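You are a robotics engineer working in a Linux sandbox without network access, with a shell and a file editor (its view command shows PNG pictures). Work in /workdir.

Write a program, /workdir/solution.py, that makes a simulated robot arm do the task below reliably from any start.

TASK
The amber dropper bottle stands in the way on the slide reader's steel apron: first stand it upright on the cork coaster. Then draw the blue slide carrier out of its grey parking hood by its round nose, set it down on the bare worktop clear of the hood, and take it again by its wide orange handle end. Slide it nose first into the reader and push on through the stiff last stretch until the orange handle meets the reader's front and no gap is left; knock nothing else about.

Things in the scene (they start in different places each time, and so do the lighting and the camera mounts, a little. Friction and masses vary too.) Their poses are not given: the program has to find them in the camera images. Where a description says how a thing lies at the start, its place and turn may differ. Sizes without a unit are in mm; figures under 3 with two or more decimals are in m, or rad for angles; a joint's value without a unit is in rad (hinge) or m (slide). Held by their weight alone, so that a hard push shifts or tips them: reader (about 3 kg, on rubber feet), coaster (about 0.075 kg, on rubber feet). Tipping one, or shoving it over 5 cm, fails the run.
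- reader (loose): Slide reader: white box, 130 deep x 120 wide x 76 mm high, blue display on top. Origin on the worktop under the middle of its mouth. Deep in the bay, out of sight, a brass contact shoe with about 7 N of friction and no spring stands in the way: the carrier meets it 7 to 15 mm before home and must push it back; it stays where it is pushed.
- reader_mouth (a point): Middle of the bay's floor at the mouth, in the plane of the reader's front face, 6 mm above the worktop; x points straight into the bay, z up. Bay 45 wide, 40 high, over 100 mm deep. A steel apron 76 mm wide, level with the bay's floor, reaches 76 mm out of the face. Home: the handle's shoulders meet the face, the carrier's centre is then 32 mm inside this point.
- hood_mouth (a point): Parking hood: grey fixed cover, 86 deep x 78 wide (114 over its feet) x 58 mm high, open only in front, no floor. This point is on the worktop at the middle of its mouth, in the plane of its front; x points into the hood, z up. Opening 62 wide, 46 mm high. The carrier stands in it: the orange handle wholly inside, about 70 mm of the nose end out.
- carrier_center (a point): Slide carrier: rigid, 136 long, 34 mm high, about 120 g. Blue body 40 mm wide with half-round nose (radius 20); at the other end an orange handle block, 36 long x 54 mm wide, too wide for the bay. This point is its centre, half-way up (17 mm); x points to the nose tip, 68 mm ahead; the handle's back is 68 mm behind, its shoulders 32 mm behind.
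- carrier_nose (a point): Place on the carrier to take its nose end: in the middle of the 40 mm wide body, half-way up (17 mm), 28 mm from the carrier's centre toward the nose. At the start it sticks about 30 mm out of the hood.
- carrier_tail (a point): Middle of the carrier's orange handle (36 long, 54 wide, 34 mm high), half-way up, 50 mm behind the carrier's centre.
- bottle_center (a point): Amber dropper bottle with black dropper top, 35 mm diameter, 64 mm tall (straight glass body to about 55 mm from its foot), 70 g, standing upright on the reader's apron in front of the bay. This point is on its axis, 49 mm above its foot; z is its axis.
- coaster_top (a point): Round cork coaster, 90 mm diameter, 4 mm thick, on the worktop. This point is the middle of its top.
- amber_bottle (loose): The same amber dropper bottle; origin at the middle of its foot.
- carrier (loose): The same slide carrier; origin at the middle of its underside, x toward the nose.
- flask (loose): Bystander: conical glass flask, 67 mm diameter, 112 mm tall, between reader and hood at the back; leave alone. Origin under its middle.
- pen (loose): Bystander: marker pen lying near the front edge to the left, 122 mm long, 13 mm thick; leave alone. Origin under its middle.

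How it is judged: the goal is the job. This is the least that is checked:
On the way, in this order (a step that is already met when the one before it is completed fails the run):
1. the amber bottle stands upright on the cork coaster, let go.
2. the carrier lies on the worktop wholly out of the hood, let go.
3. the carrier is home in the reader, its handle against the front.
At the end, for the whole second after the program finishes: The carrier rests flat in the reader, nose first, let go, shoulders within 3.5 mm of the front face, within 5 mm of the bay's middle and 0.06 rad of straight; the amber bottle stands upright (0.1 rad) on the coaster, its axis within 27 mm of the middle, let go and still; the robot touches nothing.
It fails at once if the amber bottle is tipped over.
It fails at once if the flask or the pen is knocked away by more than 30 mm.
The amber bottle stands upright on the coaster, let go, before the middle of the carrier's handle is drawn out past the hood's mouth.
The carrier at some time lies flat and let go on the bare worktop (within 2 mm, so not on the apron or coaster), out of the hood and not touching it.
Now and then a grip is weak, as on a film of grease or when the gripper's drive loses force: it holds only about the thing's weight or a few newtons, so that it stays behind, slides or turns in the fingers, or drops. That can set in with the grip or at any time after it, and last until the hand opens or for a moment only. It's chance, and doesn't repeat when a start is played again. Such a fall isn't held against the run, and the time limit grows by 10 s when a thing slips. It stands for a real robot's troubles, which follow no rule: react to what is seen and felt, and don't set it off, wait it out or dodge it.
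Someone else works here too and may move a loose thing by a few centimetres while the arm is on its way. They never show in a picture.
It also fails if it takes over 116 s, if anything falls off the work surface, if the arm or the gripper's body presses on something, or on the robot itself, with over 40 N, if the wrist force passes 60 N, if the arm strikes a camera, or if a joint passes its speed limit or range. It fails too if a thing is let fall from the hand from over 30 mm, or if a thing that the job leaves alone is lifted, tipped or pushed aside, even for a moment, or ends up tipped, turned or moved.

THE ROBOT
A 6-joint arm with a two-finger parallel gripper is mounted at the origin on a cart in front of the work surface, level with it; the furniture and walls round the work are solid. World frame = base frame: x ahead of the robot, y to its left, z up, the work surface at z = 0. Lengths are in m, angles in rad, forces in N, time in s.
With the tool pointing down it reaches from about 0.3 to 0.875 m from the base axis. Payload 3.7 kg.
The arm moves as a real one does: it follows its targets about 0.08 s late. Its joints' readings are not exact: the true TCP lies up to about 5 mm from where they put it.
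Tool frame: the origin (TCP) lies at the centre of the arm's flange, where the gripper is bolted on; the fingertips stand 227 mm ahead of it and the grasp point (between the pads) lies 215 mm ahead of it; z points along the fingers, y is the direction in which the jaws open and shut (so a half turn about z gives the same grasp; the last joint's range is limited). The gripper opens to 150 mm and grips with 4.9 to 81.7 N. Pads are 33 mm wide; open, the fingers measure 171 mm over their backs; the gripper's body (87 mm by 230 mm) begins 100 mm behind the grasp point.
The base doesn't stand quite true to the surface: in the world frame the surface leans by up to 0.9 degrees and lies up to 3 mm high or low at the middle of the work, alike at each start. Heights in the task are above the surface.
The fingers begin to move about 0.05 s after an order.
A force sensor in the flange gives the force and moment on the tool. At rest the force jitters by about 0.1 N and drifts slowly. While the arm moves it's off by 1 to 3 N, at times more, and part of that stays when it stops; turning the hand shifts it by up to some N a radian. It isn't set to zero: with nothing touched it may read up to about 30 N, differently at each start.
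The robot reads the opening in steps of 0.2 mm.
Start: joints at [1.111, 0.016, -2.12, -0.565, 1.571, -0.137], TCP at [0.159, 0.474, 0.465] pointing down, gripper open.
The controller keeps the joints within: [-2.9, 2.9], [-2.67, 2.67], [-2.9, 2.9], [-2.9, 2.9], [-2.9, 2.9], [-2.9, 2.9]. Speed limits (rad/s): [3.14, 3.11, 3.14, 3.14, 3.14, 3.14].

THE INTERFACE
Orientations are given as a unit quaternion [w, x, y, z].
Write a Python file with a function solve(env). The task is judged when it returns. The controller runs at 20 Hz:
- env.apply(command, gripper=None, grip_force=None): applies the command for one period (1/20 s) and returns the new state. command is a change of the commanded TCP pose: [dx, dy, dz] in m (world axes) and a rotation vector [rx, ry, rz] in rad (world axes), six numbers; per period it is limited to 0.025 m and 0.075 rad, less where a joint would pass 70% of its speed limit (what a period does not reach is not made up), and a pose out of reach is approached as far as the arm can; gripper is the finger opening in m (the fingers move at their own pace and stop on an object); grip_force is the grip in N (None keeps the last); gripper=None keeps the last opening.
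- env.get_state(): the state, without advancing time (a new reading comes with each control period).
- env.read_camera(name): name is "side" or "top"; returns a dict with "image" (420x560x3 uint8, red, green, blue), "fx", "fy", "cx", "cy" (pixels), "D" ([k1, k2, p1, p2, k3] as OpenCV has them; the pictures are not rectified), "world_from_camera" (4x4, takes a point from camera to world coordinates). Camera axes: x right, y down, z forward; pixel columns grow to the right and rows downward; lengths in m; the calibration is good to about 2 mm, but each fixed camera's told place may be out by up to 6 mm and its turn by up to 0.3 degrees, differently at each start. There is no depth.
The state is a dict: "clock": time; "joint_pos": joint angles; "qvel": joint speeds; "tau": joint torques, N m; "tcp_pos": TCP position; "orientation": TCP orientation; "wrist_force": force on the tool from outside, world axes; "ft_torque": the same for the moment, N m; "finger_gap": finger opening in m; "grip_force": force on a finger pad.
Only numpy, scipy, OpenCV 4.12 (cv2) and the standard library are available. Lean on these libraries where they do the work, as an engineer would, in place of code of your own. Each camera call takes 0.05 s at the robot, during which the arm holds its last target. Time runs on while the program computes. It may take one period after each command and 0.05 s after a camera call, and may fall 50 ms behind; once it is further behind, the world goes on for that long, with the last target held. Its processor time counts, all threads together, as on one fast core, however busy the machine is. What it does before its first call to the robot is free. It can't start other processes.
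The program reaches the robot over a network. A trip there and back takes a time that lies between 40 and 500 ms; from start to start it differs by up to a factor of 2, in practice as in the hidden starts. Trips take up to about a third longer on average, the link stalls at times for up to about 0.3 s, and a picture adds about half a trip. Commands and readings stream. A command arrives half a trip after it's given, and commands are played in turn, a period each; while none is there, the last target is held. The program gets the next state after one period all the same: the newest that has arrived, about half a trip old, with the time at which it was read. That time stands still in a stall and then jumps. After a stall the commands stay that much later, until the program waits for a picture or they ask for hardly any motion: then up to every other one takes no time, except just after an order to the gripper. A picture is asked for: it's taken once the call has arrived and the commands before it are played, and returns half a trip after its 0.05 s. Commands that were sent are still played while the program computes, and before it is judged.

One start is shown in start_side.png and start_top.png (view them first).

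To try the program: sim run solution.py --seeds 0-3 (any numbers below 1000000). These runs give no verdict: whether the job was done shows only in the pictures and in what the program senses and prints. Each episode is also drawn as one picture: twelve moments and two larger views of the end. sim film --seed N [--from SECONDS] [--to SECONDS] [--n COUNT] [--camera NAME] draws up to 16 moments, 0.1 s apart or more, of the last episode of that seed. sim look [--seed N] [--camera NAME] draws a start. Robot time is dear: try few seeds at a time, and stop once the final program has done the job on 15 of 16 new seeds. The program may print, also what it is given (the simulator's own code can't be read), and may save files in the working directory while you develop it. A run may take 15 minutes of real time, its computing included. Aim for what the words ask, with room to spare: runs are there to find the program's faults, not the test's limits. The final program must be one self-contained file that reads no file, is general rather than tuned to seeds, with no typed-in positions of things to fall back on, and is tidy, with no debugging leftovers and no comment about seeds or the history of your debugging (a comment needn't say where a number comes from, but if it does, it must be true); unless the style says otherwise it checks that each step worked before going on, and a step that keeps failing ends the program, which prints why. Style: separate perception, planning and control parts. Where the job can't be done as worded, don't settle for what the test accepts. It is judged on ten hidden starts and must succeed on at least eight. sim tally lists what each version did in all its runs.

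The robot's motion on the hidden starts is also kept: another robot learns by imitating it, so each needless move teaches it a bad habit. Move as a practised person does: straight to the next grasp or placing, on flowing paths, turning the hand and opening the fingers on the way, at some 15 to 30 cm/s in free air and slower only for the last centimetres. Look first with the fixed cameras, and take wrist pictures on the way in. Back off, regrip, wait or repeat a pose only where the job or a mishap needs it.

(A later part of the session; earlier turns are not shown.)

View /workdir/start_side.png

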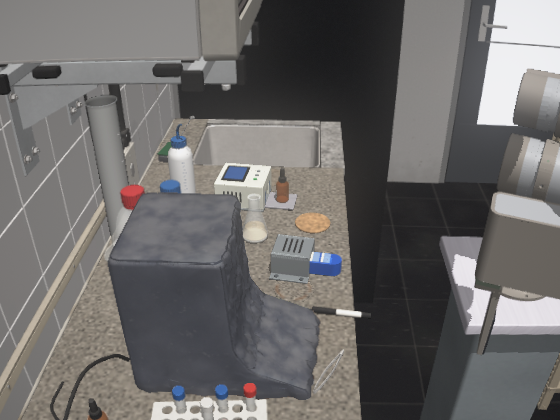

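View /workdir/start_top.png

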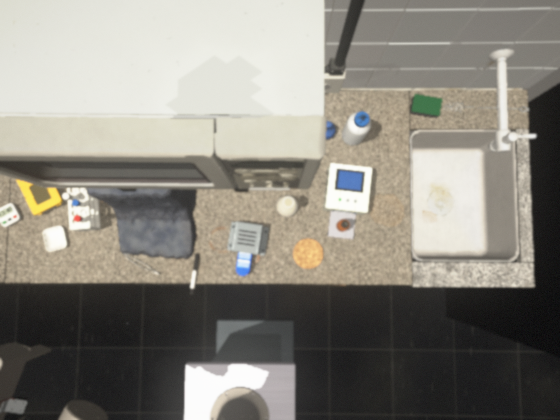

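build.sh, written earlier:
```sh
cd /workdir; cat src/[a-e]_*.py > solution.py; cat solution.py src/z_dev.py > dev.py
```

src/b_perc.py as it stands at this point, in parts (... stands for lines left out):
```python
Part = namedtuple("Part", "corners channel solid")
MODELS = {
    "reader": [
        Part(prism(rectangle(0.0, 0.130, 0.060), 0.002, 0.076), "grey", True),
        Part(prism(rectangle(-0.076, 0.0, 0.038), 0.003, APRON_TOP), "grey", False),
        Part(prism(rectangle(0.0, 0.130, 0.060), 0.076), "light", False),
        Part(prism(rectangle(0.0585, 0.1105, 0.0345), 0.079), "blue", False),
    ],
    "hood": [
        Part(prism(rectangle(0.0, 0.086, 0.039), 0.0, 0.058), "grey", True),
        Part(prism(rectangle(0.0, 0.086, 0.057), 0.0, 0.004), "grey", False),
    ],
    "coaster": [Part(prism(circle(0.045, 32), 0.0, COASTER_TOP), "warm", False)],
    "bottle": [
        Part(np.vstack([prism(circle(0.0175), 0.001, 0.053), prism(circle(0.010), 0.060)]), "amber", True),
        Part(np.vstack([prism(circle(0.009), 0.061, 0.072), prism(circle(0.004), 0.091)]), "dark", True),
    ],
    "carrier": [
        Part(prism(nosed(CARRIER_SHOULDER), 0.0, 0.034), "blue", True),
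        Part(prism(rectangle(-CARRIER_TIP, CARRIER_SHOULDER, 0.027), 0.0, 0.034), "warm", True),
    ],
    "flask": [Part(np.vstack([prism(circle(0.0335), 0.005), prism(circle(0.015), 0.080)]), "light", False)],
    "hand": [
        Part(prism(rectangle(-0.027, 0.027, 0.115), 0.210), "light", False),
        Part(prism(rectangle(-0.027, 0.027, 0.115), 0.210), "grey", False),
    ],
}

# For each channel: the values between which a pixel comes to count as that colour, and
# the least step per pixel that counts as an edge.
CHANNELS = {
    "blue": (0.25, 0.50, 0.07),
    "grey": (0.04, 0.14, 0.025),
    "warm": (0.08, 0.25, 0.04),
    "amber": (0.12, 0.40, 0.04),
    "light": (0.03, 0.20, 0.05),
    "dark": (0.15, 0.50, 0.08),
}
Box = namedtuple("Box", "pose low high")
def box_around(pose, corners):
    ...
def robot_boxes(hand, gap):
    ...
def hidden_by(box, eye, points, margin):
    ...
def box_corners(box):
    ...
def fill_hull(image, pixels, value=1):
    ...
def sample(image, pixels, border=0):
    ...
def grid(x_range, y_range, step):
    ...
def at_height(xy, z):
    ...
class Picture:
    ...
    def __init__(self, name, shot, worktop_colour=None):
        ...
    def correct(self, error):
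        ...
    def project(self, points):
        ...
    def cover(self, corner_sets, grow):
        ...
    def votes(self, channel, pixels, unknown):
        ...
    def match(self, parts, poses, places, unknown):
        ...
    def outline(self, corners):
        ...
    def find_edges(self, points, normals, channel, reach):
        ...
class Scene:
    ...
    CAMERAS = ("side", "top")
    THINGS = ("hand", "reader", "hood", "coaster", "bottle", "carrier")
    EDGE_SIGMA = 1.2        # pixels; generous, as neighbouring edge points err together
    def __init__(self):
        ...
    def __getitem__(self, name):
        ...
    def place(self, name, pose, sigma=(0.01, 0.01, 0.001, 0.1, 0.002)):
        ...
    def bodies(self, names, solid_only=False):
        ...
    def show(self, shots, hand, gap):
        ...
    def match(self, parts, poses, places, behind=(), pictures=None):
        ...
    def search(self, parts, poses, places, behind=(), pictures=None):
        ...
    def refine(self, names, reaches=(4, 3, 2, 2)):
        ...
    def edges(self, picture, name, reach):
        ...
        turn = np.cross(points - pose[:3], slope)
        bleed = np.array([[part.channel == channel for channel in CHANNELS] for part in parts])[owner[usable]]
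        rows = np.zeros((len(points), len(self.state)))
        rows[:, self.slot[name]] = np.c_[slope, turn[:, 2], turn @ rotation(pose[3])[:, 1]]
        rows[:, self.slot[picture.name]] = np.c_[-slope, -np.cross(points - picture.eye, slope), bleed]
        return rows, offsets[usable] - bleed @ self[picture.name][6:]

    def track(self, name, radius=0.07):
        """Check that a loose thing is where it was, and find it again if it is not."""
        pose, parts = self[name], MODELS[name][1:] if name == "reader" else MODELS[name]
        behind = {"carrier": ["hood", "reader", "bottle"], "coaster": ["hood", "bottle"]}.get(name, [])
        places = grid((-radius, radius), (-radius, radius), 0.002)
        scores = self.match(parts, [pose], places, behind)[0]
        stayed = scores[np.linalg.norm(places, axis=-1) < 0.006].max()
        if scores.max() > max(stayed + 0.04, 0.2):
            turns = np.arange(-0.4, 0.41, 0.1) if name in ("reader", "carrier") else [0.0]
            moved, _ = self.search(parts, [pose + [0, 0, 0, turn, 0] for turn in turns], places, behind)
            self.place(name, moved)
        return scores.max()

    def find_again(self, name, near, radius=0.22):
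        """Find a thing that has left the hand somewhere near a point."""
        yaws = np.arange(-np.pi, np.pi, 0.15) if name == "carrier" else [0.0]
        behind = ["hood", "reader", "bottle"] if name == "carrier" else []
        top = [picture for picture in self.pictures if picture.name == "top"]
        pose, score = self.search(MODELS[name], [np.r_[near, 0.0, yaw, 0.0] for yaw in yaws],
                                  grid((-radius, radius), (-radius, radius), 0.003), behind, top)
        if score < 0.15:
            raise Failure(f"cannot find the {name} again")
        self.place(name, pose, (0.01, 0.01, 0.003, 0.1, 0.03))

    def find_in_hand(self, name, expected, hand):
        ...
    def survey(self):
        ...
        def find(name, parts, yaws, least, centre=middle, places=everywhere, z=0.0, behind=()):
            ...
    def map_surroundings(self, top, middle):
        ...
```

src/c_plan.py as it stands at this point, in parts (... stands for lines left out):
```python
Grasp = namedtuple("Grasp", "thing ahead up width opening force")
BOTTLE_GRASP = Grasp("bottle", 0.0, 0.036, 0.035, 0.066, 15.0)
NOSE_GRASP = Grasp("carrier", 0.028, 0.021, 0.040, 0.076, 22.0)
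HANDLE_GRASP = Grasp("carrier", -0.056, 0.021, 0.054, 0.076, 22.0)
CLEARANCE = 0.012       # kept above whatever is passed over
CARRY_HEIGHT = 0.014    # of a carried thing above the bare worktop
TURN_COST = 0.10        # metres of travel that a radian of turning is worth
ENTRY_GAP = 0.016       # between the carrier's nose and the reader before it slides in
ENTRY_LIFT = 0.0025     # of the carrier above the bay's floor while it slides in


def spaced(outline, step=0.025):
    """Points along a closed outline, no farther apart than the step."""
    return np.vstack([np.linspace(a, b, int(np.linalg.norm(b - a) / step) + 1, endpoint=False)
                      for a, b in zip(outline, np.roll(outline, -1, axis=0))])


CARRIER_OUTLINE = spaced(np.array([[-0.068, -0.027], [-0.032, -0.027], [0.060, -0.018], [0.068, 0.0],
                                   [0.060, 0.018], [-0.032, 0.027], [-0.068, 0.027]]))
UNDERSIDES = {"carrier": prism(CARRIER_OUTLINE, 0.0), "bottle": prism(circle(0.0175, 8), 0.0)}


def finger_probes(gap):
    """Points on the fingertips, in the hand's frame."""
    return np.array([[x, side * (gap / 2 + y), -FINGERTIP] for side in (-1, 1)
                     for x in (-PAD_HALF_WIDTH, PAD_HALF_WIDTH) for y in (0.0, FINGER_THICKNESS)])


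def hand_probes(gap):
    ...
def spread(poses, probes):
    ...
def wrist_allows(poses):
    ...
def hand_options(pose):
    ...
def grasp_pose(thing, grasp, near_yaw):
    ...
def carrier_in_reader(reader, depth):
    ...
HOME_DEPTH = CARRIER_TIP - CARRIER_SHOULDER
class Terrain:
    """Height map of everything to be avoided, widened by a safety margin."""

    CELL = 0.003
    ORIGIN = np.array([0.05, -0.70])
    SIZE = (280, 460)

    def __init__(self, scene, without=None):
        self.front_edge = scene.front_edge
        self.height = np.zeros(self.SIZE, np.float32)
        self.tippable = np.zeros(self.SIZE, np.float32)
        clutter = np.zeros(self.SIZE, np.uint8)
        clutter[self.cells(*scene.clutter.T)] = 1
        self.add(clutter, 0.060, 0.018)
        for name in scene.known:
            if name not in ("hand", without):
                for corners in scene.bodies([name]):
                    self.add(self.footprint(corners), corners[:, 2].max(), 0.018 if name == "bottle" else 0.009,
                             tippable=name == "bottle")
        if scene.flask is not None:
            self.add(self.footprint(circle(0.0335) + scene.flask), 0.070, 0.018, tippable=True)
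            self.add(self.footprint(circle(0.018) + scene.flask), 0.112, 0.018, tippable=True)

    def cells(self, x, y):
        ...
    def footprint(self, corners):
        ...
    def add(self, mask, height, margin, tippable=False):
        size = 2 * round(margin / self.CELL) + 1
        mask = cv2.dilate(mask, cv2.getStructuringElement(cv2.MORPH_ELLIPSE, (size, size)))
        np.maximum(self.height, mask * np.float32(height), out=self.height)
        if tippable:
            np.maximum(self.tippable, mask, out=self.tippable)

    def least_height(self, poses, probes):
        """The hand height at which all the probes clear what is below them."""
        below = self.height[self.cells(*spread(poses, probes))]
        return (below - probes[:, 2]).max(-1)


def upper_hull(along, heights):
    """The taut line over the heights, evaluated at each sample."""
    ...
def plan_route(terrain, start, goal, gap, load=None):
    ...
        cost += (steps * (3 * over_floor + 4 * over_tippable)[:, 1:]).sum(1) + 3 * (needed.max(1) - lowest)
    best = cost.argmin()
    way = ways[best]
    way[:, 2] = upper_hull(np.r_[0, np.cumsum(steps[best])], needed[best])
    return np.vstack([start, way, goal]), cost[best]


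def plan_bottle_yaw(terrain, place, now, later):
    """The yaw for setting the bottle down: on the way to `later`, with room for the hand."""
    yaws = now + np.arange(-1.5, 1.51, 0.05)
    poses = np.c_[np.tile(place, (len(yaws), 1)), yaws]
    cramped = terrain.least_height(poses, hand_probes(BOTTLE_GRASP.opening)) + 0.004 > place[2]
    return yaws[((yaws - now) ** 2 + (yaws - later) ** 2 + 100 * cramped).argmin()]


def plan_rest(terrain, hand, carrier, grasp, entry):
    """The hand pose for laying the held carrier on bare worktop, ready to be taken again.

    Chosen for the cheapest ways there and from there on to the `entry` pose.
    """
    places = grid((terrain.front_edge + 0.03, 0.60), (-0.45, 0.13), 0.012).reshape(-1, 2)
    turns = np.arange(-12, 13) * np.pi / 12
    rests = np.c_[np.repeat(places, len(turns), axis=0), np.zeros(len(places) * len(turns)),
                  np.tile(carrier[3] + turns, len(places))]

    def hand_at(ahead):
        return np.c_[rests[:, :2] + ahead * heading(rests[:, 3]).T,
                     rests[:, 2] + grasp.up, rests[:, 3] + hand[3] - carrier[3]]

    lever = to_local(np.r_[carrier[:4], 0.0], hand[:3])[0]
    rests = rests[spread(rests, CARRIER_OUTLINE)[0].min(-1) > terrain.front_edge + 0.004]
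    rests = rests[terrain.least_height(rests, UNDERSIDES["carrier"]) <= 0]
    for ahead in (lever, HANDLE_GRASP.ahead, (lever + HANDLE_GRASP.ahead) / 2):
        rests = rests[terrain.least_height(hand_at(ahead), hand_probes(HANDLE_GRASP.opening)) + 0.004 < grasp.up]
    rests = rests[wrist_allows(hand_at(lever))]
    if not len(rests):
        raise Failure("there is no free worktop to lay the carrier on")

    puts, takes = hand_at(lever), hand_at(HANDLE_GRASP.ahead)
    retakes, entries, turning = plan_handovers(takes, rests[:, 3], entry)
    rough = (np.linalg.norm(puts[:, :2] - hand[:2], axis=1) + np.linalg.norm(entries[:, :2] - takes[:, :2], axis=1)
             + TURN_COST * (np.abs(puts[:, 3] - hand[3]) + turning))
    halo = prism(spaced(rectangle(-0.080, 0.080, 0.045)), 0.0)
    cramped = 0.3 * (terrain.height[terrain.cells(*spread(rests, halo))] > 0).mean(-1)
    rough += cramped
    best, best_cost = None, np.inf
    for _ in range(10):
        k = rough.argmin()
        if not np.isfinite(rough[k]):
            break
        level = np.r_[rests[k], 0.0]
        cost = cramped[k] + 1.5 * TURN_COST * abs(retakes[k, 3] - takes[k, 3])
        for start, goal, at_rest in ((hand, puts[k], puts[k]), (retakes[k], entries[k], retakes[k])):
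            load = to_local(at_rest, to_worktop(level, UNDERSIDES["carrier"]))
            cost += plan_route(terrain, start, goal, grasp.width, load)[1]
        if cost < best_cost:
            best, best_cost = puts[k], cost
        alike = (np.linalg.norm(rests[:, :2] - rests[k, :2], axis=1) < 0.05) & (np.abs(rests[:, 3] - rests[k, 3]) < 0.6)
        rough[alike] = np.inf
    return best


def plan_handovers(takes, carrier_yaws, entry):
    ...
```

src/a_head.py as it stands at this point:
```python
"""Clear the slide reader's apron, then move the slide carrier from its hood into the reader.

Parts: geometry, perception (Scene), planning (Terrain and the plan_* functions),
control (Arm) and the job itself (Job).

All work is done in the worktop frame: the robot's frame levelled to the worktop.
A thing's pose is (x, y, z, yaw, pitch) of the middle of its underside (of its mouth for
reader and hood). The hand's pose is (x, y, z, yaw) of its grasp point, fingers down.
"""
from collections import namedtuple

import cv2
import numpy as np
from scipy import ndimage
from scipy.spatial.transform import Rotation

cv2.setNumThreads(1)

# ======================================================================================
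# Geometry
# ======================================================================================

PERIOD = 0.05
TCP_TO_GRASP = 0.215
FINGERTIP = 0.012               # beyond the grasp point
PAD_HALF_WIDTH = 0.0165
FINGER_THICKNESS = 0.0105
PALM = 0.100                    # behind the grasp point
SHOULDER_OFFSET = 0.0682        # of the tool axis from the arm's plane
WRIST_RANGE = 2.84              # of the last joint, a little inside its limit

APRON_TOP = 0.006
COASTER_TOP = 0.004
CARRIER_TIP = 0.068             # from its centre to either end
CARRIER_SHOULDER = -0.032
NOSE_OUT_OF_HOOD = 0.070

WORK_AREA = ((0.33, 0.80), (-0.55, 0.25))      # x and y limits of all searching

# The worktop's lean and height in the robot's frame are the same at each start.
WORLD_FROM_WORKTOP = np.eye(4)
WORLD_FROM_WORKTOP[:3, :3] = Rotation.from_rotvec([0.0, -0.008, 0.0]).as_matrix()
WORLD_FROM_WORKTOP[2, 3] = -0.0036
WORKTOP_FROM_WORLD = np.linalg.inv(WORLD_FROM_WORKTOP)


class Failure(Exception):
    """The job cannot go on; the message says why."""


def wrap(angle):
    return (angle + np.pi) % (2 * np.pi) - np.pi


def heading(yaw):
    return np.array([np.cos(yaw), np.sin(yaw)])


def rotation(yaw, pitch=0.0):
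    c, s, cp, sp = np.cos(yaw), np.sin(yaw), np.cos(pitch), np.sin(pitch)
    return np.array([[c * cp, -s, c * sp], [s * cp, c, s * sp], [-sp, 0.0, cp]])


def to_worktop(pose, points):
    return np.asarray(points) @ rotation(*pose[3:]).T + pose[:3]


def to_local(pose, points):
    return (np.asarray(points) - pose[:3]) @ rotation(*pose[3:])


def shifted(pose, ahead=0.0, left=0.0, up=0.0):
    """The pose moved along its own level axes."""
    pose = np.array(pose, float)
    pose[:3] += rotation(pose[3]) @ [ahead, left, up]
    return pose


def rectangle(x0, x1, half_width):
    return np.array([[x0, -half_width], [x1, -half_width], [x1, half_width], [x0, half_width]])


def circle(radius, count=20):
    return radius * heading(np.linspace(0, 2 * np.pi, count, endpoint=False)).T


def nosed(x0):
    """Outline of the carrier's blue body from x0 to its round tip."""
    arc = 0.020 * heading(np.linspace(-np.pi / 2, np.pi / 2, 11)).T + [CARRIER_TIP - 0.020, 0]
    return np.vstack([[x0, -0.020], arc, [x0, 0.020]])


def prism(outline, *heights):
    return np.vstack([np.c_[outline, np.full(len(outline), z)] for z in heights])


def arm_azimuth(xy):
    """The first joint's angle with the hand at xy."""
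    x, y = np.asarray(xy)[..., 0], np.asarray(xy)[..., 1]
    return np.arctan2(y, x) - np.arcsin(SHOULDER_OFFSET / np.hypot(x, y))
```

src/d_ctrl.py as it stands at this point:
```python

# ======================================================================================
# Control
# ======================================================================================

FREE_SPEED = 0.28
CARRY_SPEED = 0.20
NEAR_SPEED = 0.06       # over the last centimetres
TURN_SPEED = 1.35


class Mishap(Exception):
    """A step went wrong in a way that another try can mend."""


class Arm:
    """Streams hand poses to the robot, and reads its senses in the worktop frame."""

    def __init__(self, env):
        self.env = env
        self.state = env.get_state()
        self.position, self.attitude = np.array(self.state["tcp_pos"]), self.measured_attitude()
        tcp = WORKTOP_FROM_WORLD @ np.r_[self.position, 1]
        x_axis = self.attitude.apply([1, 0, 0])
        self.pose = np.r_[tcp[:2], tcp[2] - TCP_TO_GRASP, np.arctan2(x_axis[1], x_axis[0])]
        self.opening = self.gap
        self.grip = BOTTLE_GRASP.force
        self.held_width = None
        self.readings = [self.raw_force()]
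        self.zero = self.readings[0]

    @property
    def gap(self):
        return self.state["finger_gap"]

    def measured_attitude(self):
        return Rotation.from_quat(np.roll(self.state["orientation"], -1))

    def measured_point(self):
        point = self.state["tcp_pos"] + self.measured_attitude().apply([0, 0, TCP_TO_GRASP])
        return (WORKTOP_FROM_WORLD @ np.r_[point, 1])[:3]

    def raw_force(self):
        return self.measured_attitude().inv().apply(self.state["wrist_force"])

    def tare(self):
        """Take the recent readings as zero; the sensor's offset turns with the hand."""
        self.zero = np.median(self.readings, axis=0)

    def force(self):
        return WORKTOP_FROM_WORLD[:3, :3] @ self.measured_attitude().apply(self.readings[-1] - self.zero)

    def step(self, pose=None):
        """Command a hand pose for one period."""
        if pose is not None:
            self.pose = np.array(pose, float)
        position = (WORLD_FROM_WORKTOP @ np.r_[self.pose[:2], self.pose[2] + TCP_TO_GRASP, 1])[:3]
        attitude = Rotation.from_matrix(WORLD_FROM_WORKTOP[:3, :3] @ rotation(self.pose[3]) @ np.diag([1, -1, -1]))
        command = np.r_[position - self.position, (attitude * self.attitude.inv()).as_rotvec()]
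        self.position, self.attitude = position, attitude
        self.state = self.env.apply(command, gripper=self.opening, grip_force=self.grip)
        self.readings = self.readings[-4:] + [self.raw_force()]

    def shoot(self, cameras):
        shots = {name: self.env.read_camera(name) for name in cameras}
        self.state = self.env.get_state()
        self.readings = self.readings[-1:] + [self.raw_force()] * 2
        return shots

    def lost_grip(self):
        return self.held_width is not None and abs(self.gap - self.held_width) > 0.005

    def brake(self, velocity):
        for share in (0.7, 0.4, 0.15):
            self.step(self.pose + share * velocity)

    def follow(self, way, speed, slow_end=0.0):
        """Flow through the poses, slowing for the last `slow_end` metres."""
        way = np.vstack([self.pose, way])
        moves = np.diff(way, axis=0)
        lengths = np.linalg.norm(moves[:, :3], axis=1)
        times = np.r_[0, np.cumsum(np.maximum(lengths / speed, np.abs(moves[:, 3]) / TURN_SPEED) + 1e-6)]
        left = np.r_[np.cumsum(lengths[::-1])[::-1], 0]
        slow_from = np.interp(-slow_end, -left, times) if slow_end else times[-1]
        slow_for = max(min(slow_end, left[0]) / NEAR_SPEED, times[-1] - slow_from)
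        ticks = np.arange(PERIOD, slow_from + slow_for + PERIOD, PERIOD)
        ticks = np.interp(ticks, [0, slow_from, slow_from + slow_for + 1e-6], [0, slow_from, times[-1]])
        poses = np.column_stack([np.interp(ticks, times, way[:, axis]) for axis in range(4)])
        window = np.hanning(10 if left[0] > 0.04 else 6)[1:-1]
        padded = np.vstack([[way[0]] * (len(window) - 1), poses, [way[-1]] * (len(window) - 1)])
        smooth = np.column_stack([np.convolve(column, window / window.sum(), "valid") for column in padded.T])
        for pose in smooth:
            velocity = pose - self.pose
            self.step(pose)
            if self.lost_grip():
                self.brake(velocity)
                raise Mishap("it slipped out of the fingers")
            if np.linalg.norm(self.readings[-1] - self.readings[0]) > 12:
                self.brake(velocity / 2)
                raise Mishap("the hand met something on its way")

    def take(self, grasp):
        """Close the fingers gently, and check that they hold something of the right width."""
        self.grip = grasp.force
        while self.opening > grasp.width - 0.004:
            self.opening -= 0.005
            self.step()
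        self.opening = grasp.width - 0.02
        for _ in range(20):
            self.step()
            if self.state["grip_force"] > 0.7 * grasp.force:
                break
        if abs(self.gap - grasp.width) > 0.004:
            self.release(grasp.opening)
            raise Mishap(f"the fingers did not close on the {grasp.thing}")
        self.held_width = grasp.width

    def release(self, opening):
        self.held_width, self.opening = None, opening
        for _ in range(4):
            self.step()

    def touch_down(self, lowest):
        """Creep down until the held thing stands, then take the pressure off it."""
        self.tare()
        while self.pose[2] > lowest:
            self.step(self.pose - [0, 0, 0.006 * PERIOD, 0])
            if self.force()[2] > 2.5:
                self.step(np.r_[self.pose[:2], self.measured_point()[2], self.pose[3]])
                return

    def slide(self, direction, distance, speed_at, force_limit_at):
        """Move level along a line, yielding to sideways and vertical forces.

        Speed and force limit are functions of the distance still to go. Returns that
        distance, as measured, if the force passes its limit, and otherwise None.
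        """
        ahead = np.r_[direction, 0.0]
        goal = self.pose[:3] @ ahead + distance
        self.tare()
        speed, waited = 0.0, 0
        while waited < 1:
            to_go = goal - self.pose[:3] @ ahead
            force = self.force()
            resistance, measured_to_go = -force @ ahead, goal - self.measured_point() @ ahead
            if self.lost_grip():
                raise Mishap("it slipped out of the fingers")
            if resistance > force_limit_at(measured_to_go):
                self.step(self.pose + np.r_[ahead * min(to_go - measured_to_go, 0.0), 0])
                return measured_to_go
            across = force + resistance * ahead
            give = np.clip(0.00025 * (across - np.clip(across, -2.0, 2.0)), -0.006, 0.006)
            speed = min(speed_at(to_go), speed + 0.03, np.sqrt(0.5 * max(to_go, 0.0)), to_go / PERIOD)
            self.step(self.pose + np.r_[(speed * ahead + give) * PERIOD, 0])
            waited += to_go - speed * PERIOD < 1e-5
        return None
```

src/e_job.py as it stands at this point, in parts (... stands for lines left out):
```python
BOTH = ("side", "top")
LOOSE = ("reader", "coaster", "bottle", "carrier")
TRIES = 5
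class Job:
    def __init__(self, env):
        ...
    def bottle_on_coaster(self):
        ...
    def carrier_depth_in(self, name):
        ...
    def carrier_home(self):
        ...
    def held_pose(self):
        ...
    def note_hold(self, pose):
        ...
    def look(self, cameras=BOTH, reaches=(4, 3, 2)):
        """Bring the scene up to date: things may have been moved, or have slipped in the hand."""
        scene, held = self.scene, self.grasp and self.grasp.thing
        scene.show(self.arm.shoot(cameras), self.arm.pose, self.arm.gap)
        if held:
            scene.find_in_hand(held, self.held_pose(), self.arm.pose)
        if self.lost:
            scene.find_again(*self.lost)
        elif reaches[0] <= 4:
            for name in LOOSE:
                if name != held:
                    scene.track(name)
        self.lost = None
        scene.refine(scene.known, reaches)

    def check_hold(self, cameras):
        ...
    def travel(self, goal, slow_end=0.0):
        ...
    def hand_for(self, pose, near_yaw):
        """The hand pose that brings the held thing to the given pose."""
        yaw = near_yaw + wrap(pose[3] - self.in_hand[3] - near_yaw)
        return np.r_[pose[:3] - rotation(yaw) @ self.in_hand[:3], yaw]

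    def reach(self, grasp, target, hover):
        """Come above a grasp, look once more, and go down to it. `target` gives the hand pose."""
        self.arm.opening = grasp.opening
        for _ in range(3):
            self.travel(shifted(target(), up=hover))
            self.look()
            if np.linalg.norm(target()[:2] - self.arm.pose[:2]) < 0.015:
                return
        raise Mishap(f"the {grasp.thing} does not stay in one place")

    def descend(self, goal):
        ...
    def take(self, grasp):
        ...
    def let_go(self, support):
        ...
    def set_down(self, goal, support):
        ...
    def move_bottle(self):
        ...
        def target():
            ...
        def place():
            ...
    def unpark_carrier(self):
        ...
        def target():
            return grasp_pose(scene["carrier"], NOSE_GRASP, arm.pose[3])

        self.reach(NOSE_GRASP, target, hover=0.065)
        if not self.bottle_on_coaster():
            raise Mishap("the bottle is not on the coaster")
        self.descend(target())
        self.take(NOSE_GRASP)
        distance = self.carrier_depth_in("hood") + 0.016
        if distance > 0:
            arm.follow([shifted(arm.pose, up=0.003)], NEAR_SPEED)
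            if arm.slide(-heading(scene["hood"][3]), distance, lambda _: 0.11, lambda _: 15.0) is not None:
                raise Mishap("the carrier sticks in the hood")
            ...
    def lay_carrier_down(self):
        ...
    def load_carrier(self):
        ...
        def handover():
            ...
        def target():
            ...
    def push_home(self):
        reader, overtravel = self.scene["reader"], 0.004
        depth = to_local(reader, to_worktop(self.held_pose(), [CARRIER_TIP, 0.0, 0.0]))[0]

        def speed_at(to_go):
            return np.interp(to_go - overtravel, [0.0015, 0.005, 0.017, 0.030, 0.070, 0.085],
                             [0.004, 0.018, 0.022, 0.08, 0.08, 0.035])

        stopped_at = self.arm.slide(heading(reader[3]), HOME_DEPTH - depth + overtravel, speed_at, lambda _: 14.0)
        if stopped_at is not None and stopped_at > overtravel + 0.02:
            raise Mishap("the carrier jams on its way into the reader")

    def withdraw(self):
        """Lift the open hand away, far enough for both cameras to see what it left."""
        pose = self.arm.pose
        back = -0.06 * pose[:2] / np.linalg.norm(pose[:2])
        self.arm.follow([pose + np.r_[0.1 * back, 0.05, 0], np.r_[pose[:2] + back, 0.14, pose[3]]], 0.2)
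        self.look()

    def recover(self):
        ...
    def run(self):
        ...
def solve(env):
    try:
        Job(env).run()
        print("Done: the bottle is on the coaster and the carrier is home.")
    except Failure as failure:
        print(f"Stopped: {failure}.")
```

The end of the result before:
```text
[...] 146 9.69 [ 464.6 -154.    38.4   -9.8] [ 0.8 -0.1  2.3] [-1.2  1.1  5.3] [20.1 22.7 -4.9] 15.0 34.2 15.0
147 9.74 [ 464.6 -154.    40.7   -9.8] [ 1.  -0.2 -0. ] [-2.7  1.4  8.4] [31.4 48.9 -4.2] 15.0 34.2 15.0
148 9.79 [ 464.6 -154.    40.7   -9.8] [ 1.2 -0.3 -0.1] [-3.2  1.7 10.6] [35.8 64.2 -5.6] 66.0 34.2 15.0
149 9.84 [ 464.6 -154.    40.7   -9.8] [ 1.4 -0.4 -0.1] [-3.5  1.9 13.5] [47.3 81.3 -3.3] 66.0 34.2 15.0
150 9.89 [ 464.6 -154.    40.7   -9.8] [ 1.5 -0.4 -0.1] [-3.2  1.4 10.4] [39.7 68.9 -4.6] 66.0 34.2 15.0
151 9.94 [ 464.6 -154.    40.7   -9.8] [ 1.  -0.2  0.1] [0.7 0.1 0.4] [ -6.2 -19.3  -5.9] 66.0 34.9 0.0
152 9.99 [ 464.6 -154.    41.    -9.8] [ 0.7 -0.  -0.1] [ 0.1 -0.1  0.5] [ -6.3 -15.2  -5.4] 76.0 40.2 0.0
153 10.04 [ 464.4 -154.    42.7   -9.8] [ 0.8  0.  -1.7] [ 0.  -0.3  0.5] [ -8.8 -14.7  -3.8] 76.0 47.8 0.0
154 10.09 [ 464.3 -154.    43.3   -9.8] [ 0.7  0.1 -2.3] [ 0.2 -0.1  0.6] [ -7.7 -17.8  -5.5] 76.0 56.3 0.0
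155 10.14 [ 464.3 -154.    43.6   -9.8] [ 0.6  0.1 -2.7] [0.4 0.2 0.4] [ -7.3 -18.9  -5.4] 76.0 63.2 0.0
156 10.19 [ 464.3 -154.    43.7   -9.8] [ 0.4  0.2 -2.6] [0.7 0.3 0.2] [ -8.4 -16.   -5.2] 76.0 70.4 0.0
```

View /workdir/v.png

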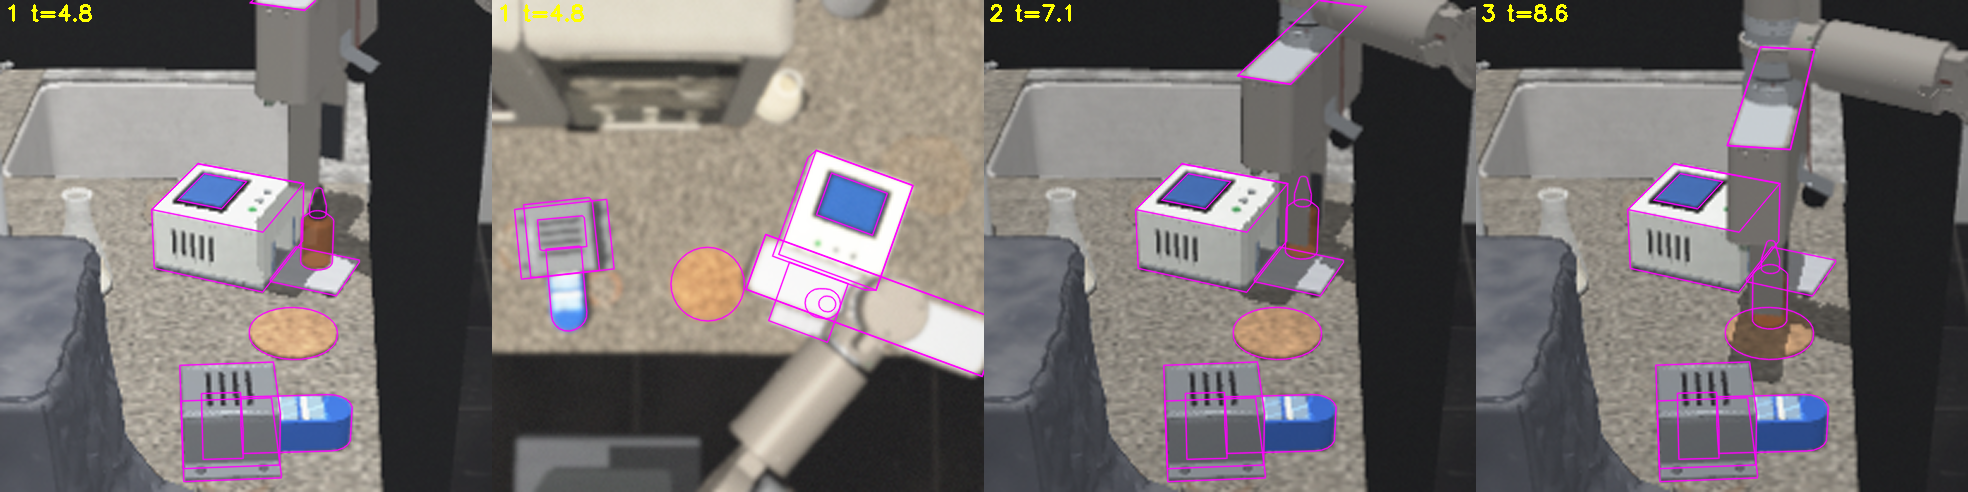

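```bash
cd /workdir; cat > ed.py <<'E'
class F:
    def __init__(s,p): s.p='/workdir/src/'+p; s.t=open(s.p).read()
    def __enter__(s): return s
    def __exit__(s,*a): open(s.p,'w').write(s.t)
    def __call__(s,a,b):
        assert a in s.t,a
        s.t=s.t.replace(a,b)
E
python3 - <<'E'
from ed import F
with F('b_perc.py') as r:
    r("0.115), 0.210)","0.115), 0.214)")
    r("            self.place(name, moved)\n","            self.place(name, self.settled(name, moved))\n")
    r("        return scores.max()\n\n    def find_again","\n    def find_again")
    r("self.place(name, pose, (0.01, 0.01, 0.003, 0.1, 0.03))","self.place(name, self.settled(name, pose))")
    r('''    def track(self''','''    def support(self, points):
        """Height of what a thing would stand on at each point: apron and bay, coaster or worktop."""
        x, y, _ = to_local(self["reader"], points).T
        on_apron = (x > -0.076) & (x < 0.130) & (np.abs(y) < 0.038)
        on_coaster = np.linalg.norm(points[:, :2] - self["coaster"][:2], axis=1) < 0.045
        return np.maximum(APRON_TOP * on_apron, COASTER_TOP * on_coaster)

    def settled(self, name, pose):
        """The pose with the height and pitch that the thing has when it rests there."""
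        pose = np.r_[pose[:2], 0.0, pose[3], 0.0]
        if name in UNDERSIDES:
            pose[2] = self.support(pose[None, :3])[0]
        if name == "carrier" and pose[2] == 0:
            below = self.support(to_worktop(pose, UNDERSIDES[name]))
            if below.any():         # propped up at one end
                ahead = UNDERSIDES[name][below > 0, 0]
                slope = below.max() / (CARRIER_TIP + np.abs(ahead).min())
                pose[2], pose[4] = slope * CARRIER_TIP, -np.sign(ahead.mean()) * slope
        return pose

    def track(self''')
with F('c_plan.py') as r:
    i=r.t.index('def spaced(');j=r.t.index('def finger_probes')
    moved=r.t[i:j]; r.t=r.t[:i]+r.t[j:]
    r("def __init__(self, scene, without=None):\n","def __init__(self, scene, without=None, caution=1.0):\n        self.caution = caution\n")
    r("round(margin / self.CELL)","round(self.caution * margin / self.CELL)")
    r('''def plan_bottle_yaw(terrain, place, now, later):
    """The yaw for setting the bottle down: on the way to `later`, with room for the hand."""
    yaws = now + np.arange(-1.5, 1.51, 0.05)
    poses = np.c_[np.tile(place, (len(yaws), 1)), yaws]
    cramped = terrain.least_height(poses, hand_probes(BOTTLE_GRASP.opening)) + 0.004 > place[2]
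    return yaws[((yaws - now) ** 2 + (yaws - later) ** 2 + 100 * cramped).argmin()]
''','''def plan_bottle_pose(terrain, foot, wanted_yaw):
    """The hand pose round a bottle standing there: near the wanted yaw, with room for the hand."""
    turns = np.arange(-30, 31) * 0.05
    poses = np.r_[foot, wanted_yaw] + np.outer(turns, [0, 0, 0, 1]) + [0, 0, BOTTLE_GRASP.up, 0]
    cramped = ~terrain.has_room(poses, BOTTLE_GRASP.opening)
    return poses[(np.abs(turns) + 10 * cramped).argmin()]
''')
    r('''        return (below - probes[:, 2]).max(-1)
''','''        return (below - probes[:, 2]).max(-1)

    def has_room(self, poses, gap):
        return self.least_height(poses, hand_probes(gap)) + 0.002 < poses[..., 2]
''')
    r("terrain.least_height(hand_at(ahead), hand_probes(HANDLE_GRASP.opening)) + 0.004 < grasp.up","terrain.has_room(hand_at(ahead), HANDLE_GRASP.opening)")
    r("def plan_rest(terrain, hand, carrier, grasp, entry):","def plan_rest(terrain, hand, carrier, grasp, entry, onward=1.0):")
    r('''    Chosen for the cheapest ways there and from there on to the `entry` pose.''','''    Chosen for the cheapest way there and, weighted by `onward`, from there to the `entry` pose.''')
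    r('''    rough = (np.linalg.norm(puts[:, :2] - hand[:2], axis=1) + np.linalg.norm(entries[:, :2] - takes[:, :2], axis=1)
             + TURN_COST * (np.abs(puts[:, 3] - hand[3]) + turning))''','''    rough = (np.linalg.norm(puts[:, :2] - hand[:2], axis=1) + TURN_COST * np.abs(puts[:, 3] - hand[3])
             + onward * (np.linalg.norm(entries[:, :2] - takes[:, :2], axis=1) + TURN_COST * turning))''')
    r("cost = cramped[k] + 1.5 *","cost = cramped[k] + onward * 1.5 *")
    r("for start, goal, at_rest in ((hand, puts[k], puts[k]), (retakes[k], entries[k], retakes[k])):","for start, goal, at_rest, weight in ((hand, puts[k], puts[k], 1.0), (retakes[k], entries[k], retakes[k], onward)):")
    r("cost += plan_route(","cost += weight * plan_route(")
with F('a_head.py') as r:
    r("def arm_azimuth",moved+"def arm_azimuth")
with F('d_ctrl.py') as r:
    r("for pose in smooth:","for count, pose in enumerate(smooth):")
    r("if np.linalg.norm(self.readings[-1] - self.readings[0]) > 12:","if count > 10 and np.linalg.norm(self.readings[-1] - self.readings[0]) > 12:")
    r("0.006 * PERIOD, 0])","0.007 * PERIOD, 0])")
E
cat > src/e_job.py <<'E'

# ======================================================================================
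# The job
# ======================================================================================

BOTH = ("side", "top")
SIDE = ("side",)
LOOSE = ("reader", "coaster", "bottle", "carrier")
TRIES = 5


class Job:
    """Runs whichever step is still open, checks it, and recovers from mishaps."""

    def __init__(self, env):
        self.arm = Arm(env)
        self.scene = Scene()
        self.grasp = None           # how the hand holds something now
        self.in_hand = None         # that thing's pose in the hand's frame
        self.unparked = False
        self.looks = 0

    # ---- what has been achieved ---------------------------------------------------------

    def bottle_on_coaster(self):
        offset = np.linalg.norm(self.scene["bottle"][:2] - self.scene["coaster"][:2])
        return offset < 0.018 and self.grasp is not BOTTLE_GRASP

    def carrier_depth_in(self, name):
        """How far the carrier reaches past the reader's or the hood's mouth."""
        points = to_local(self.scene[name], to_worktop(self.scene["carrier"], UNDERSIDES["carrier"]))
        return points[(np.abs(points[:, 1]) < 0.035) & (points[:, 0] < 0.11), 0].max(initial=-np.inf)

    def carrier_lies_free(self):
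        below = self.scene.support(to_worktop(self.scene["carrier"], UNDERSIDES["carrier"]))
        return not below.any() and self.carrier_depth_in("hood") < -0.004

    def carrier_home(self):
        carrier, reader = self.scene["carrier"], self.scene["reader"]
        ahead, left, _ = to_local(reader, to_worktop(carrier, [CARRIER_SHOULDER, 0.0, 0.017]))
        return not self.grasp and abs(ahead) < 0.002 and abs(left) < 0.005 and abs(wrap(carrier[3] - reader[3])) < 0.06

    # ---- looking ------------------------------------------------------------------------

    def held_pose(self):
        return np.r_[to_worktop(self.arm.pose, self.in_hand[:3]), self.arm.pose[3] + self.in_hand[3], self.in_hand[4]]

    def note_hold(self):
        """Note where the held thing is seen to be in the hand; the fingers centre and straighten it."""
        pose = self.scene[self.grasp.thing]
        ahead, _, up = to_local(self.arm.pose, pose[:3])
        self.in_hand = np.array([ahead, 0.0, up, np.pi * round((pose[3] - self.arm.pose[3]) / np.pi), pose[4]])

    def look(self, cameras=BOTH, lost=None):
        """Bring the scene up to date: things may have been moved, or have slipped in the hand."""
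        scene, held = self.scene, self.grasp and self.grasp.thing
        scene.show(self.arm.shoot(cameras), self.arm.pose, self.arm.gap)
        if held:
            scene.find_in_hand(held, self.held_pose(), self.arm.pose)
        for name in LOOSE:
            if lost and name == lost[0]:
                scene.find_again(*lost)
            elif name != held:
                scene.track(name)
        scene.refine(scene.known, (4, 3, 2) if self.looks else (7, 5, 3, 2))
        self.looks += 1

    def holds_well(self, cameras):
        """Look, and tell whether the held thing has neither slid down nor swung."""
        expected, before = self.held_pose(), self.in_hand
        self.look(cameras)
        self.note_hold()
        underside = UNDERSIDES[self.grasp.thing]
        sag = (to_worktop(expected, underside) - to_worktop(self.held_pose(), underside))[:, 2].max()
        if sag < 0.006:             # then the grasp tells its height better than the picture
            self.in_hand[[2, 4]] = before[[2, 4]]
        return sag < 0.006

    # ---- moving -------------------------------------------------------------------------

    def travel(self, goal, slow_end=0.0, then=()):
        """Go to a hand pose, clear of everything, and flow on through the poses in `then`."""
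        held = self.grasp and self.grasp.thing
        load = to_local(self.arm.pose, to_worktop(self.held_pose(), UNDERSIDES[held])) if held else None
        gap = self.grasp.width if held else self.arm.opening
        way, _ = plan_route(Terrain(self.scene, held), self.arm.pose, goal, gap, load)
        self.arm.follow([*way, *then], CARRY_SPEED if held else FREE_SPEED, slow_end)

    def hand_for(self, pose, near_yaw):
        """The hand pose that brings the held thing to the given pose."""
        yaw = near_yaw + wrap(pose[3] - self.in_hand[3] - near_yaw)
        return np.r_[pose[:3] - rotation(yaw) @ self.in_hand[:3], yaw]

    def pick(self, grasp, target, hover):
        """Come above a grasp, look once more, go down and take it. `target` gives the hand pose."""
        arm = self.arm
        arm.opening = grasp.opening
        _, left, up = to_local(arm.pose, target()[:3])
        if abs(left) < 0.006 and abs(up) < 0.008 and abs(target()[3] - arm.pose[3]) < 0.08:
            arm.follow([target()], 0.18, slow_end=0.008)    # the open fingers already straddle it
        else:
            for _ in range(3):
                self.travel(shifted(target(), up=hover))
                self.look()
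                goal = target()
                if np.linalg.norm(goal[:2] - arm.pose[:2]) < 0.015 and abs(goal[3] - arm.pose[3]) < 0.3:
                    break
            else:
                raise Mishap(f"the {grasp.thing} does not stay in one place")
            if grasp.thing == "carrier" and not self.bottle_on_coaster():
                raise Mishap("the bottle is no longer on the coaster")
            arm.follow([shifted(goal, up=0.75 * hover), goal], 0.15, slow_end=0.012)
        arm.take(grasp)
        self.grasp = grasp
        self.note_hold()

    def lift_off(self):
        """Lift the thing a little and check the grip; a weak one is given up on the spot."""
        start, in_hand = self.arm.pose, self.in_hand
        self.arm.follow([shifted(start, up=0.015)], 0.08)
        if not self.holds_well(SIDE):
            self.arm.follow([start], NEAR_SPEED)
            self.in_hand = in_hand
            self.let_go()
            self.look()
            raise Mishap("the grip was too weak to lift it")

    def let_go(self):
        name = self.grasp.thing
        self.scene.place(name, self.scene.settled(name, self.held_pose()), (0.004, 0.0015, 0.001, 0.015, 0.004))
        self.arm.release(self.grasp.opening)
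        self.grasp = None

    def withdraw(self, lost=None):
        """Lift the open hand away, far enough for both cameras to see what it left."""
        pose = self.arm.pose
        back = -0.07 * pose[:2] / np.linalg.norm(pose[:2])
        self.arm.follow([shifted(pose, up=max(0.11 - pose[2], 0)), np.r_[pose[:2] + back, max(0.14, pose[2]), pose[3]]], 0.2)
        self.look(lost=lost)

    # ---- the three steps ----------------------------------------------------------------

    def move_bottle(self):
        scene, arm = self.scene, self.arm

        def target():
            return plan_bottle_pose(Terrain(scene, "bottle", 0.7), scene["bottle"][:3], scene["reader"][3])

        def on_coaster(yaw):
            return self.hand_for(np.r_[scene["coaster"][:2], COASTER_TOP, yaw + self.in_hand[3]], yaw)

        if not self.grasp:
            self.pick(BOTTLE_GRASP, target, hover=0.085)
            self.lift_off()
        yaw = plan_bottle_pose(Terrain(scene, "bottle"), np.r_[scene["coaster"][:2], COASTER_TOP],
                               (arm.pose[3] + scene["hood"][3]) / 2)[3]
        self.travel(shifted(on_coaster(yaw), up=CLEARANCE))
        self.holds_well(SIDE)
        goal = on_coaster(yaw)
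        if np.linalg.norm(goal[:2] - arm.pose[:2]) > 0.015:
            raise Mishap("the coaster has been moved")
        arm.follow([np.r_[goal[:2], (arm.pose[2] + goal[2]) / 2, yaw], shifted(goal, up=0.0015)], NEAR_SPEED)
        arm.touch_down(goal[2] - 0.004)
        self.let_go()

    def unpark_carrier(self):
        scene, arm = self.scene, self.arm

        def target():
            return grasp_pose(scene["carrier"], NOSE_GRASP, arm.pose[3])

        if not Terrain(scene, "carrier", 0.2).has_room(target(), NOSE_GRASP.opening):
            raise Failure("there is no room for the fingers at the carrier's nose")
        self.pick(NOSE_GRASP, target, hover=0.065)
        distance = self.carrier_depth_in("hood") + 0.016
        if distance > 0:
            arm.follow([shifted(arm.pose, up=0.004)], NEAR_SPEED)
            if arm.slide(-heading(scene["hood"][3]), distance, lambda _: 0.11, 15.0, rise=0.006) is not None:
                raise Mishap("the carrier sticks in the hood")
            if not self.holds_well(SIDE) or self.carrier_depth_in("hood") > -0.008:
                raise Mishap("the carrier has slipped in the fingers")
        else:
            self.lift_off()
        self.lay_carrier_down()
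        if not self.unparked:
            raise Mishap("the carrier does not lie free on the worktop")

    def lay_carrier_down(self, onward=1.0):
        """Lay the held carrier on bare worktop. If it hangs askew, its low end lands first."""
        scene, held = self.scene, self.held_pose()
        lever = to_local(held, self.arm.pose[:3])
        level = np.r_[self.arm.pose[:3] - rotation(held[3]) @ lever, held[3], 0.0]
        goal = plan_rest(Terrain(scene, "carrier"), self.arm.pose, level, self.grasp,
                         carrier_in_reader(scene["reader"], -ENTRY_GAP), onward)
        goal[2] = max(lever[2], FINGERTIP + 0.004)
        arm_of_swing = lever - [np.sign(held[4]) * CARRIER_TIP, 0, 0]
        yaw = goal[3] + self.in_hand[3]
        swing = [goal + np.r_[(rotation(yaw, pitch) - rotation(yaw)) @ arm_of_swing + [0, 0, 0.0015], 0]
                 for pitch in np.linspace(held[4], 0, 8)]
        self.travel(swing[0], slow_end=0.015 + np.linalg.norm(swing[-1] - swing[0]), then=swing[1:])
        self.in_hand = np.r_[-rotation(self.in_hand[3]) @ lever, self.in_hand[3], 0.0]
        self.arm.touch_down(goal[2] - 0.003)
        self.let_go()
        self.look()
        self.unparked = self.carrier_lies_free()

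    def load_carrier(self):
        scene, arm = self.scene, self.arm

        def entry(gap=ENTRY_GAP):
            return carrier_in_reader(scene["reader"], -gap)

        def target():
            take = grasp_pose(scene["carrier"], HANDLE_GRASP, arm.pose[3])
            return plan_handovers(take[None], scene["carrier"][3], entry())[0][0]

        if self.carrier_depth_in("reader") < 0.0:
            room = Terrain(scene, "carrier", 0.2).has_room(target(), HANDLE_GRASP.opening)
            if not room or abs(scene["carrier"][4]) > 0.02:
                self.unparked = False       # it has to be laid down properly first
                return
        self.pick(HANDLE_GRASP, target, hover=0.05)
        if self.carrier_depth_in("reader") < 0.0:
            final_yaw = plan_handovers(arm.pose[None], scene["carrier"][3], entry())[1][0, 3]
            self.lift_off()
            for _ in range(3):
                self.travel(self.hand_for(entry(), final_yaw), slow_end=0.012)
                if not self.holds_well(BOTH):
                    raise Mishap("the carrier has slipped in the fingers")
                goal = self.hand_for(entry(), final_yaw)
                if np.linalg.norm(goal[:2] - arm.pose[:2]) < 0.012:
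                    break
            else:
                raise Mishap("the reader does not stay in one place")
            self.push_home(self.hand_for(entry(ENTRY_GAP - 0.008), final_yaw))
        else:
            arm.follow([shifted(arm.pose, up=ENTRY_LIFT / 2)], NEAR_SPEED)
            self.push_home(arm.pose)
        self.let_go()
        self.withdraw()
        if not self.carrier_home():
            raise Mishap("a gap is left between the handle and the reader")

    def push_home(self, start):
        """Slide the carrier in from the hand pose `start`, until the handle is felt to meet the front."""
        reader, overtravel = self.scene["reader"], 0.004
        depth = to_local(reader, to_worktop(self.held_pose(), [CARRIER_TIP, 0.0, 0.0]))[0]

        def speed_at(to_go):
            return np.interp(to_go - overtravel, [0.0015, 0.005, 0.017, 0.030, 0.070, 0.085],
                             [0.004, 0.018, 0.022, 0.08, 0.08, 0.035])

        short_by = self.arm.slide(heading(reader[3]), HOME_DEPTH - depth + overtravel, speed_at, 14.0,
                                  line_up=start - self.arm.pose)
        self.scene.place("reader", reader, (0.002, 0.0015, 0.001, 0.01, 0.002))     # it may have been nudged
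        if short_by is not None and short_by > overtravel + 0.02:
            self.arm.slide(-heading(reader[3]), HOME_DEPTH + ENTRY_GAP - short_by, lambda _: 0.06, 20.0)
            raise Mishap("the carrier jams on its way into the reader")

    # ---- mishaps ------------------------------------------------------------------------

    def recover(self):
        """Leave a slipped thing standing safely and seen, so that the step can start afresh."""
        arm = self.arm
        if self.grasp and not arm.lost_grip():
            self.holds_well(BOTH)
        if not self.grasp:
            return
        if arm.lost_grip():
            lost = self.grasp.thing, self.held_pose()[:2]
            self.let_go()
            self.withdraw(lost)
            self.unparked = self.unparked or self.carrier_lies_free()
        elif self.grasp.thing == "carrier":
            if max(self.carrier_depth_in("hood"), self.carrier_depth_in("reader")) > -0.006:
                rest = self.scene.settled("carrier", self.held_pose())
                arm.follow([np.r_[arm.pose[:2], rest[2] + self.grasp.up, arm.pose[3]]], NEAR_SPEED)
                self.let_go()
                self.look()
            else:
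                self.lay_carrier_down(onward=0.1)

    def next_step(self):
        if not self.bottle_on_coaster():
            return self.move_bottle
        if not self.unparked:
            return self.unpark_carrier
        if not self.carrier_home():
            return self.load_carrier
        return None

    def run(self):
        self.scene.show(self.arm.shoot(BOTH), self.arm.pose, self.arm.gap)
        self.scene.survey()
        tries = Counter()
        while step := self.next_step():
            tries[step] += 1
            if tries[step] > TRIES:
                raise Failure(f"{step.__name__} did not work in {TRIES} tries")
            for action in (step, self.recover, self.recover, self.recover):
                try:
                    action()
                    break
                except Mishap as mishap:
                    print(f"{action.__name__}: {mishap}")
            else:
                raise Failure("one mishap follows another")


def solve(env):
    try:
        Job(env).run()
        print("Done: the bottle is on the coaster and the carrier is home.")
    except Failure as failure:
        print(f"Stopped: {failure}.")
E
python3 - <<'E'
from ed import F
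with F('a_head.py') as r: r("import namedtuple","import Counter, namedtuple")
with F('d_ctrl.py') as r:
    i=r.t.index("    def slide(")
    r.t=r.t[:i]+'''    def slide(self, direction, distance, speed_at, force_limit, line_up=np.zeros(4), rise=0.0):
        """Move level along a line, yielding to sideways and vertical forces.

        `speed_at` gives the speed for the distance still to go. The pose change `line_up`
        is blended into the first centimetre and `rise` into the last two. Returns the
        distance that was left if the resistance passes the limit, and otherwise None.
        """
        ahead = np.r_[direction, 0.0]
        line_up = line_up - np.r_[ahead * (line_up[:3] @ ahead), 0]
        goal = self.pose[:3] @ ahead + distance

        def blend(to_go):
            return (line_up * np.clip((distance - to_go) / 0.010, 0, 1)
                    + [0, 0, rise * np.clip(1 - to_go / 0.020, 0, 1), 0])

        self.tare()
        speed, to_go = 0.0, distance
        while to_go > 1e-5:
            force = self.force()
            resistance = -force @ ahead
            if self.lost_grip():
                raise Mishap("it slipped out of the fingers")
            if resistance > force_limit:
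                left = goal - self.measured_point() @ ahead
                self.step(self.pose + np.r_[ahead * min(to_go - left, 0.0), 0])
                return left
            across = force + resistance * ahead
            give = np.clip(0.00025 * (across - np.clip(across, -2.0, 2.0)), -0.006, 0.006)
            speed = min(speed_at(to_go), speed + 0.02, np.sqrt(0.5 * to_go), to_go / PERIOD)
            before, to_go = to_go, to_go - speed * PERIOD
            self.step(self.pose + np.r_[(speed * ahead + give) * PERIOD, 0] + blend(to_go) - blend(before))
        return None

'''
E
sh build.sh; sim run dev.py --seeds 0;  python3 an.py 45482487
```

View /workdir/v.png

```text
seed 0: stopped at 33.58 s: the force at the wrist passed 60 N (33.58 s, 2.64 s of it while the program computed)
  peaks (forces smoothed over 0.04 s; joint_speed as a share of its limit): {'wrist_N': 64.31, 'joint_speed': 0.49}
  printed:
    load_carrier: a gap is left between the handle and the reader
seed 0 drawn, picture: /workdir/pics/film_20_0.png
1 run
follow      0.43- 4.33 [0:67] [ 444.6 -294.3  127.   -34.8] Fmax [ 2.3  2.9 -1.7] gap 66.0 grip 0.0 
look        4.33- 4.84 [67:67] [ 444.6 -294.3  127.   -34.8] Fmax [0. 0. 0.] gap 66.0 grip 0.0 
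follow      4.84- 5.98 [67:88] [ 441.6 -291.3   41.8  -34.8] Fmax [2.4 2.1 1.1] gap 66.0 grip 0.0 
take        5.98- 6.53 [88:99] [ 441.6 -291.3   41.8  -34.8] Fmax [ 2.   2.2 -0.8] gap 34.2 grip 15.0 
follow      6.53- 6.88 [99:106] [ 441.6 -291.3   55.8  -34.8] Fmax [ 2.   2.2 -2.2] gap 34.2 grip 15.0 
look        6.88- 7.13 [106:106] [ 441.6 -291.3   55.8  -34.8] Fmax [0. 0. 0.] gap 34.2 grip 15.0 
follow      7.13- 8.32 [106:127] [ 464.7 -154.4   54.    -9.8] Fmax [ 2.1  3.  -1.8] gap 34.2 grip 15.0 
look        8.32- 8.57 [127:127] [ 464.7 -154.4   54.    -9.8] Fmax [0. 0. 0.] gap 34.2 grip 15.0 
follow      8.57- 9.09 [127:135] [ 464.6 -154.    42.    -9.8] Fmax [ 1.5  1.5 -1.2] gap 34.2 grip 15.0 
touch_down  9.09- 9.74 [135:148] [ 464.6 -154.    40.7   -9.8] Fmax [-2.7  1.4  8.4] gap 34.2 grip 15.0 
release     9.74- 9.94 [148:152] [ 464.6 -154.    40.7   -9.8] Fmax [-3.5  1.9 13.5] gap 34.9 grip 0.0 
follow      9.94-10.19 [152:157] [ 464.3 -154.    43.7   -9.8] Fmax [0.7 0.3 0.6] gap 70.4 grip 0.0 
1 t=4.8 2 reader [-3.2  2.9 -0.6] coaster [-3.   2.9] bottle [-3.1  3. ] carrier [-2.7  2.7  0.2] hand [ 0.4 -0.2  3.6 -0.7]
2 t=7.1 1 reader [-0.2  0.5 -0.3] coaster [-0.2  0.5] bottle(held) [-0.7 -0.  -0.3  0.  -1.6] carrier [-0.1  0.4 -1.6] hand [ 0.2 -0.2  2.3 -0.3]
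3 t=8.6 1 reader [ 0.4  0.4 -0. ] coaster [0.5 0.4] bottle(held) [ 0.5  0.  -0.7 -0.   2.1] carrier [ 0.5  0.4 -1.2] hand [-0.6 -0.3  2.2  0.6]
final shoulders [-79.2 303.1  18.5] -2699.900738561958 bottle [ 0.  -0.4]
```

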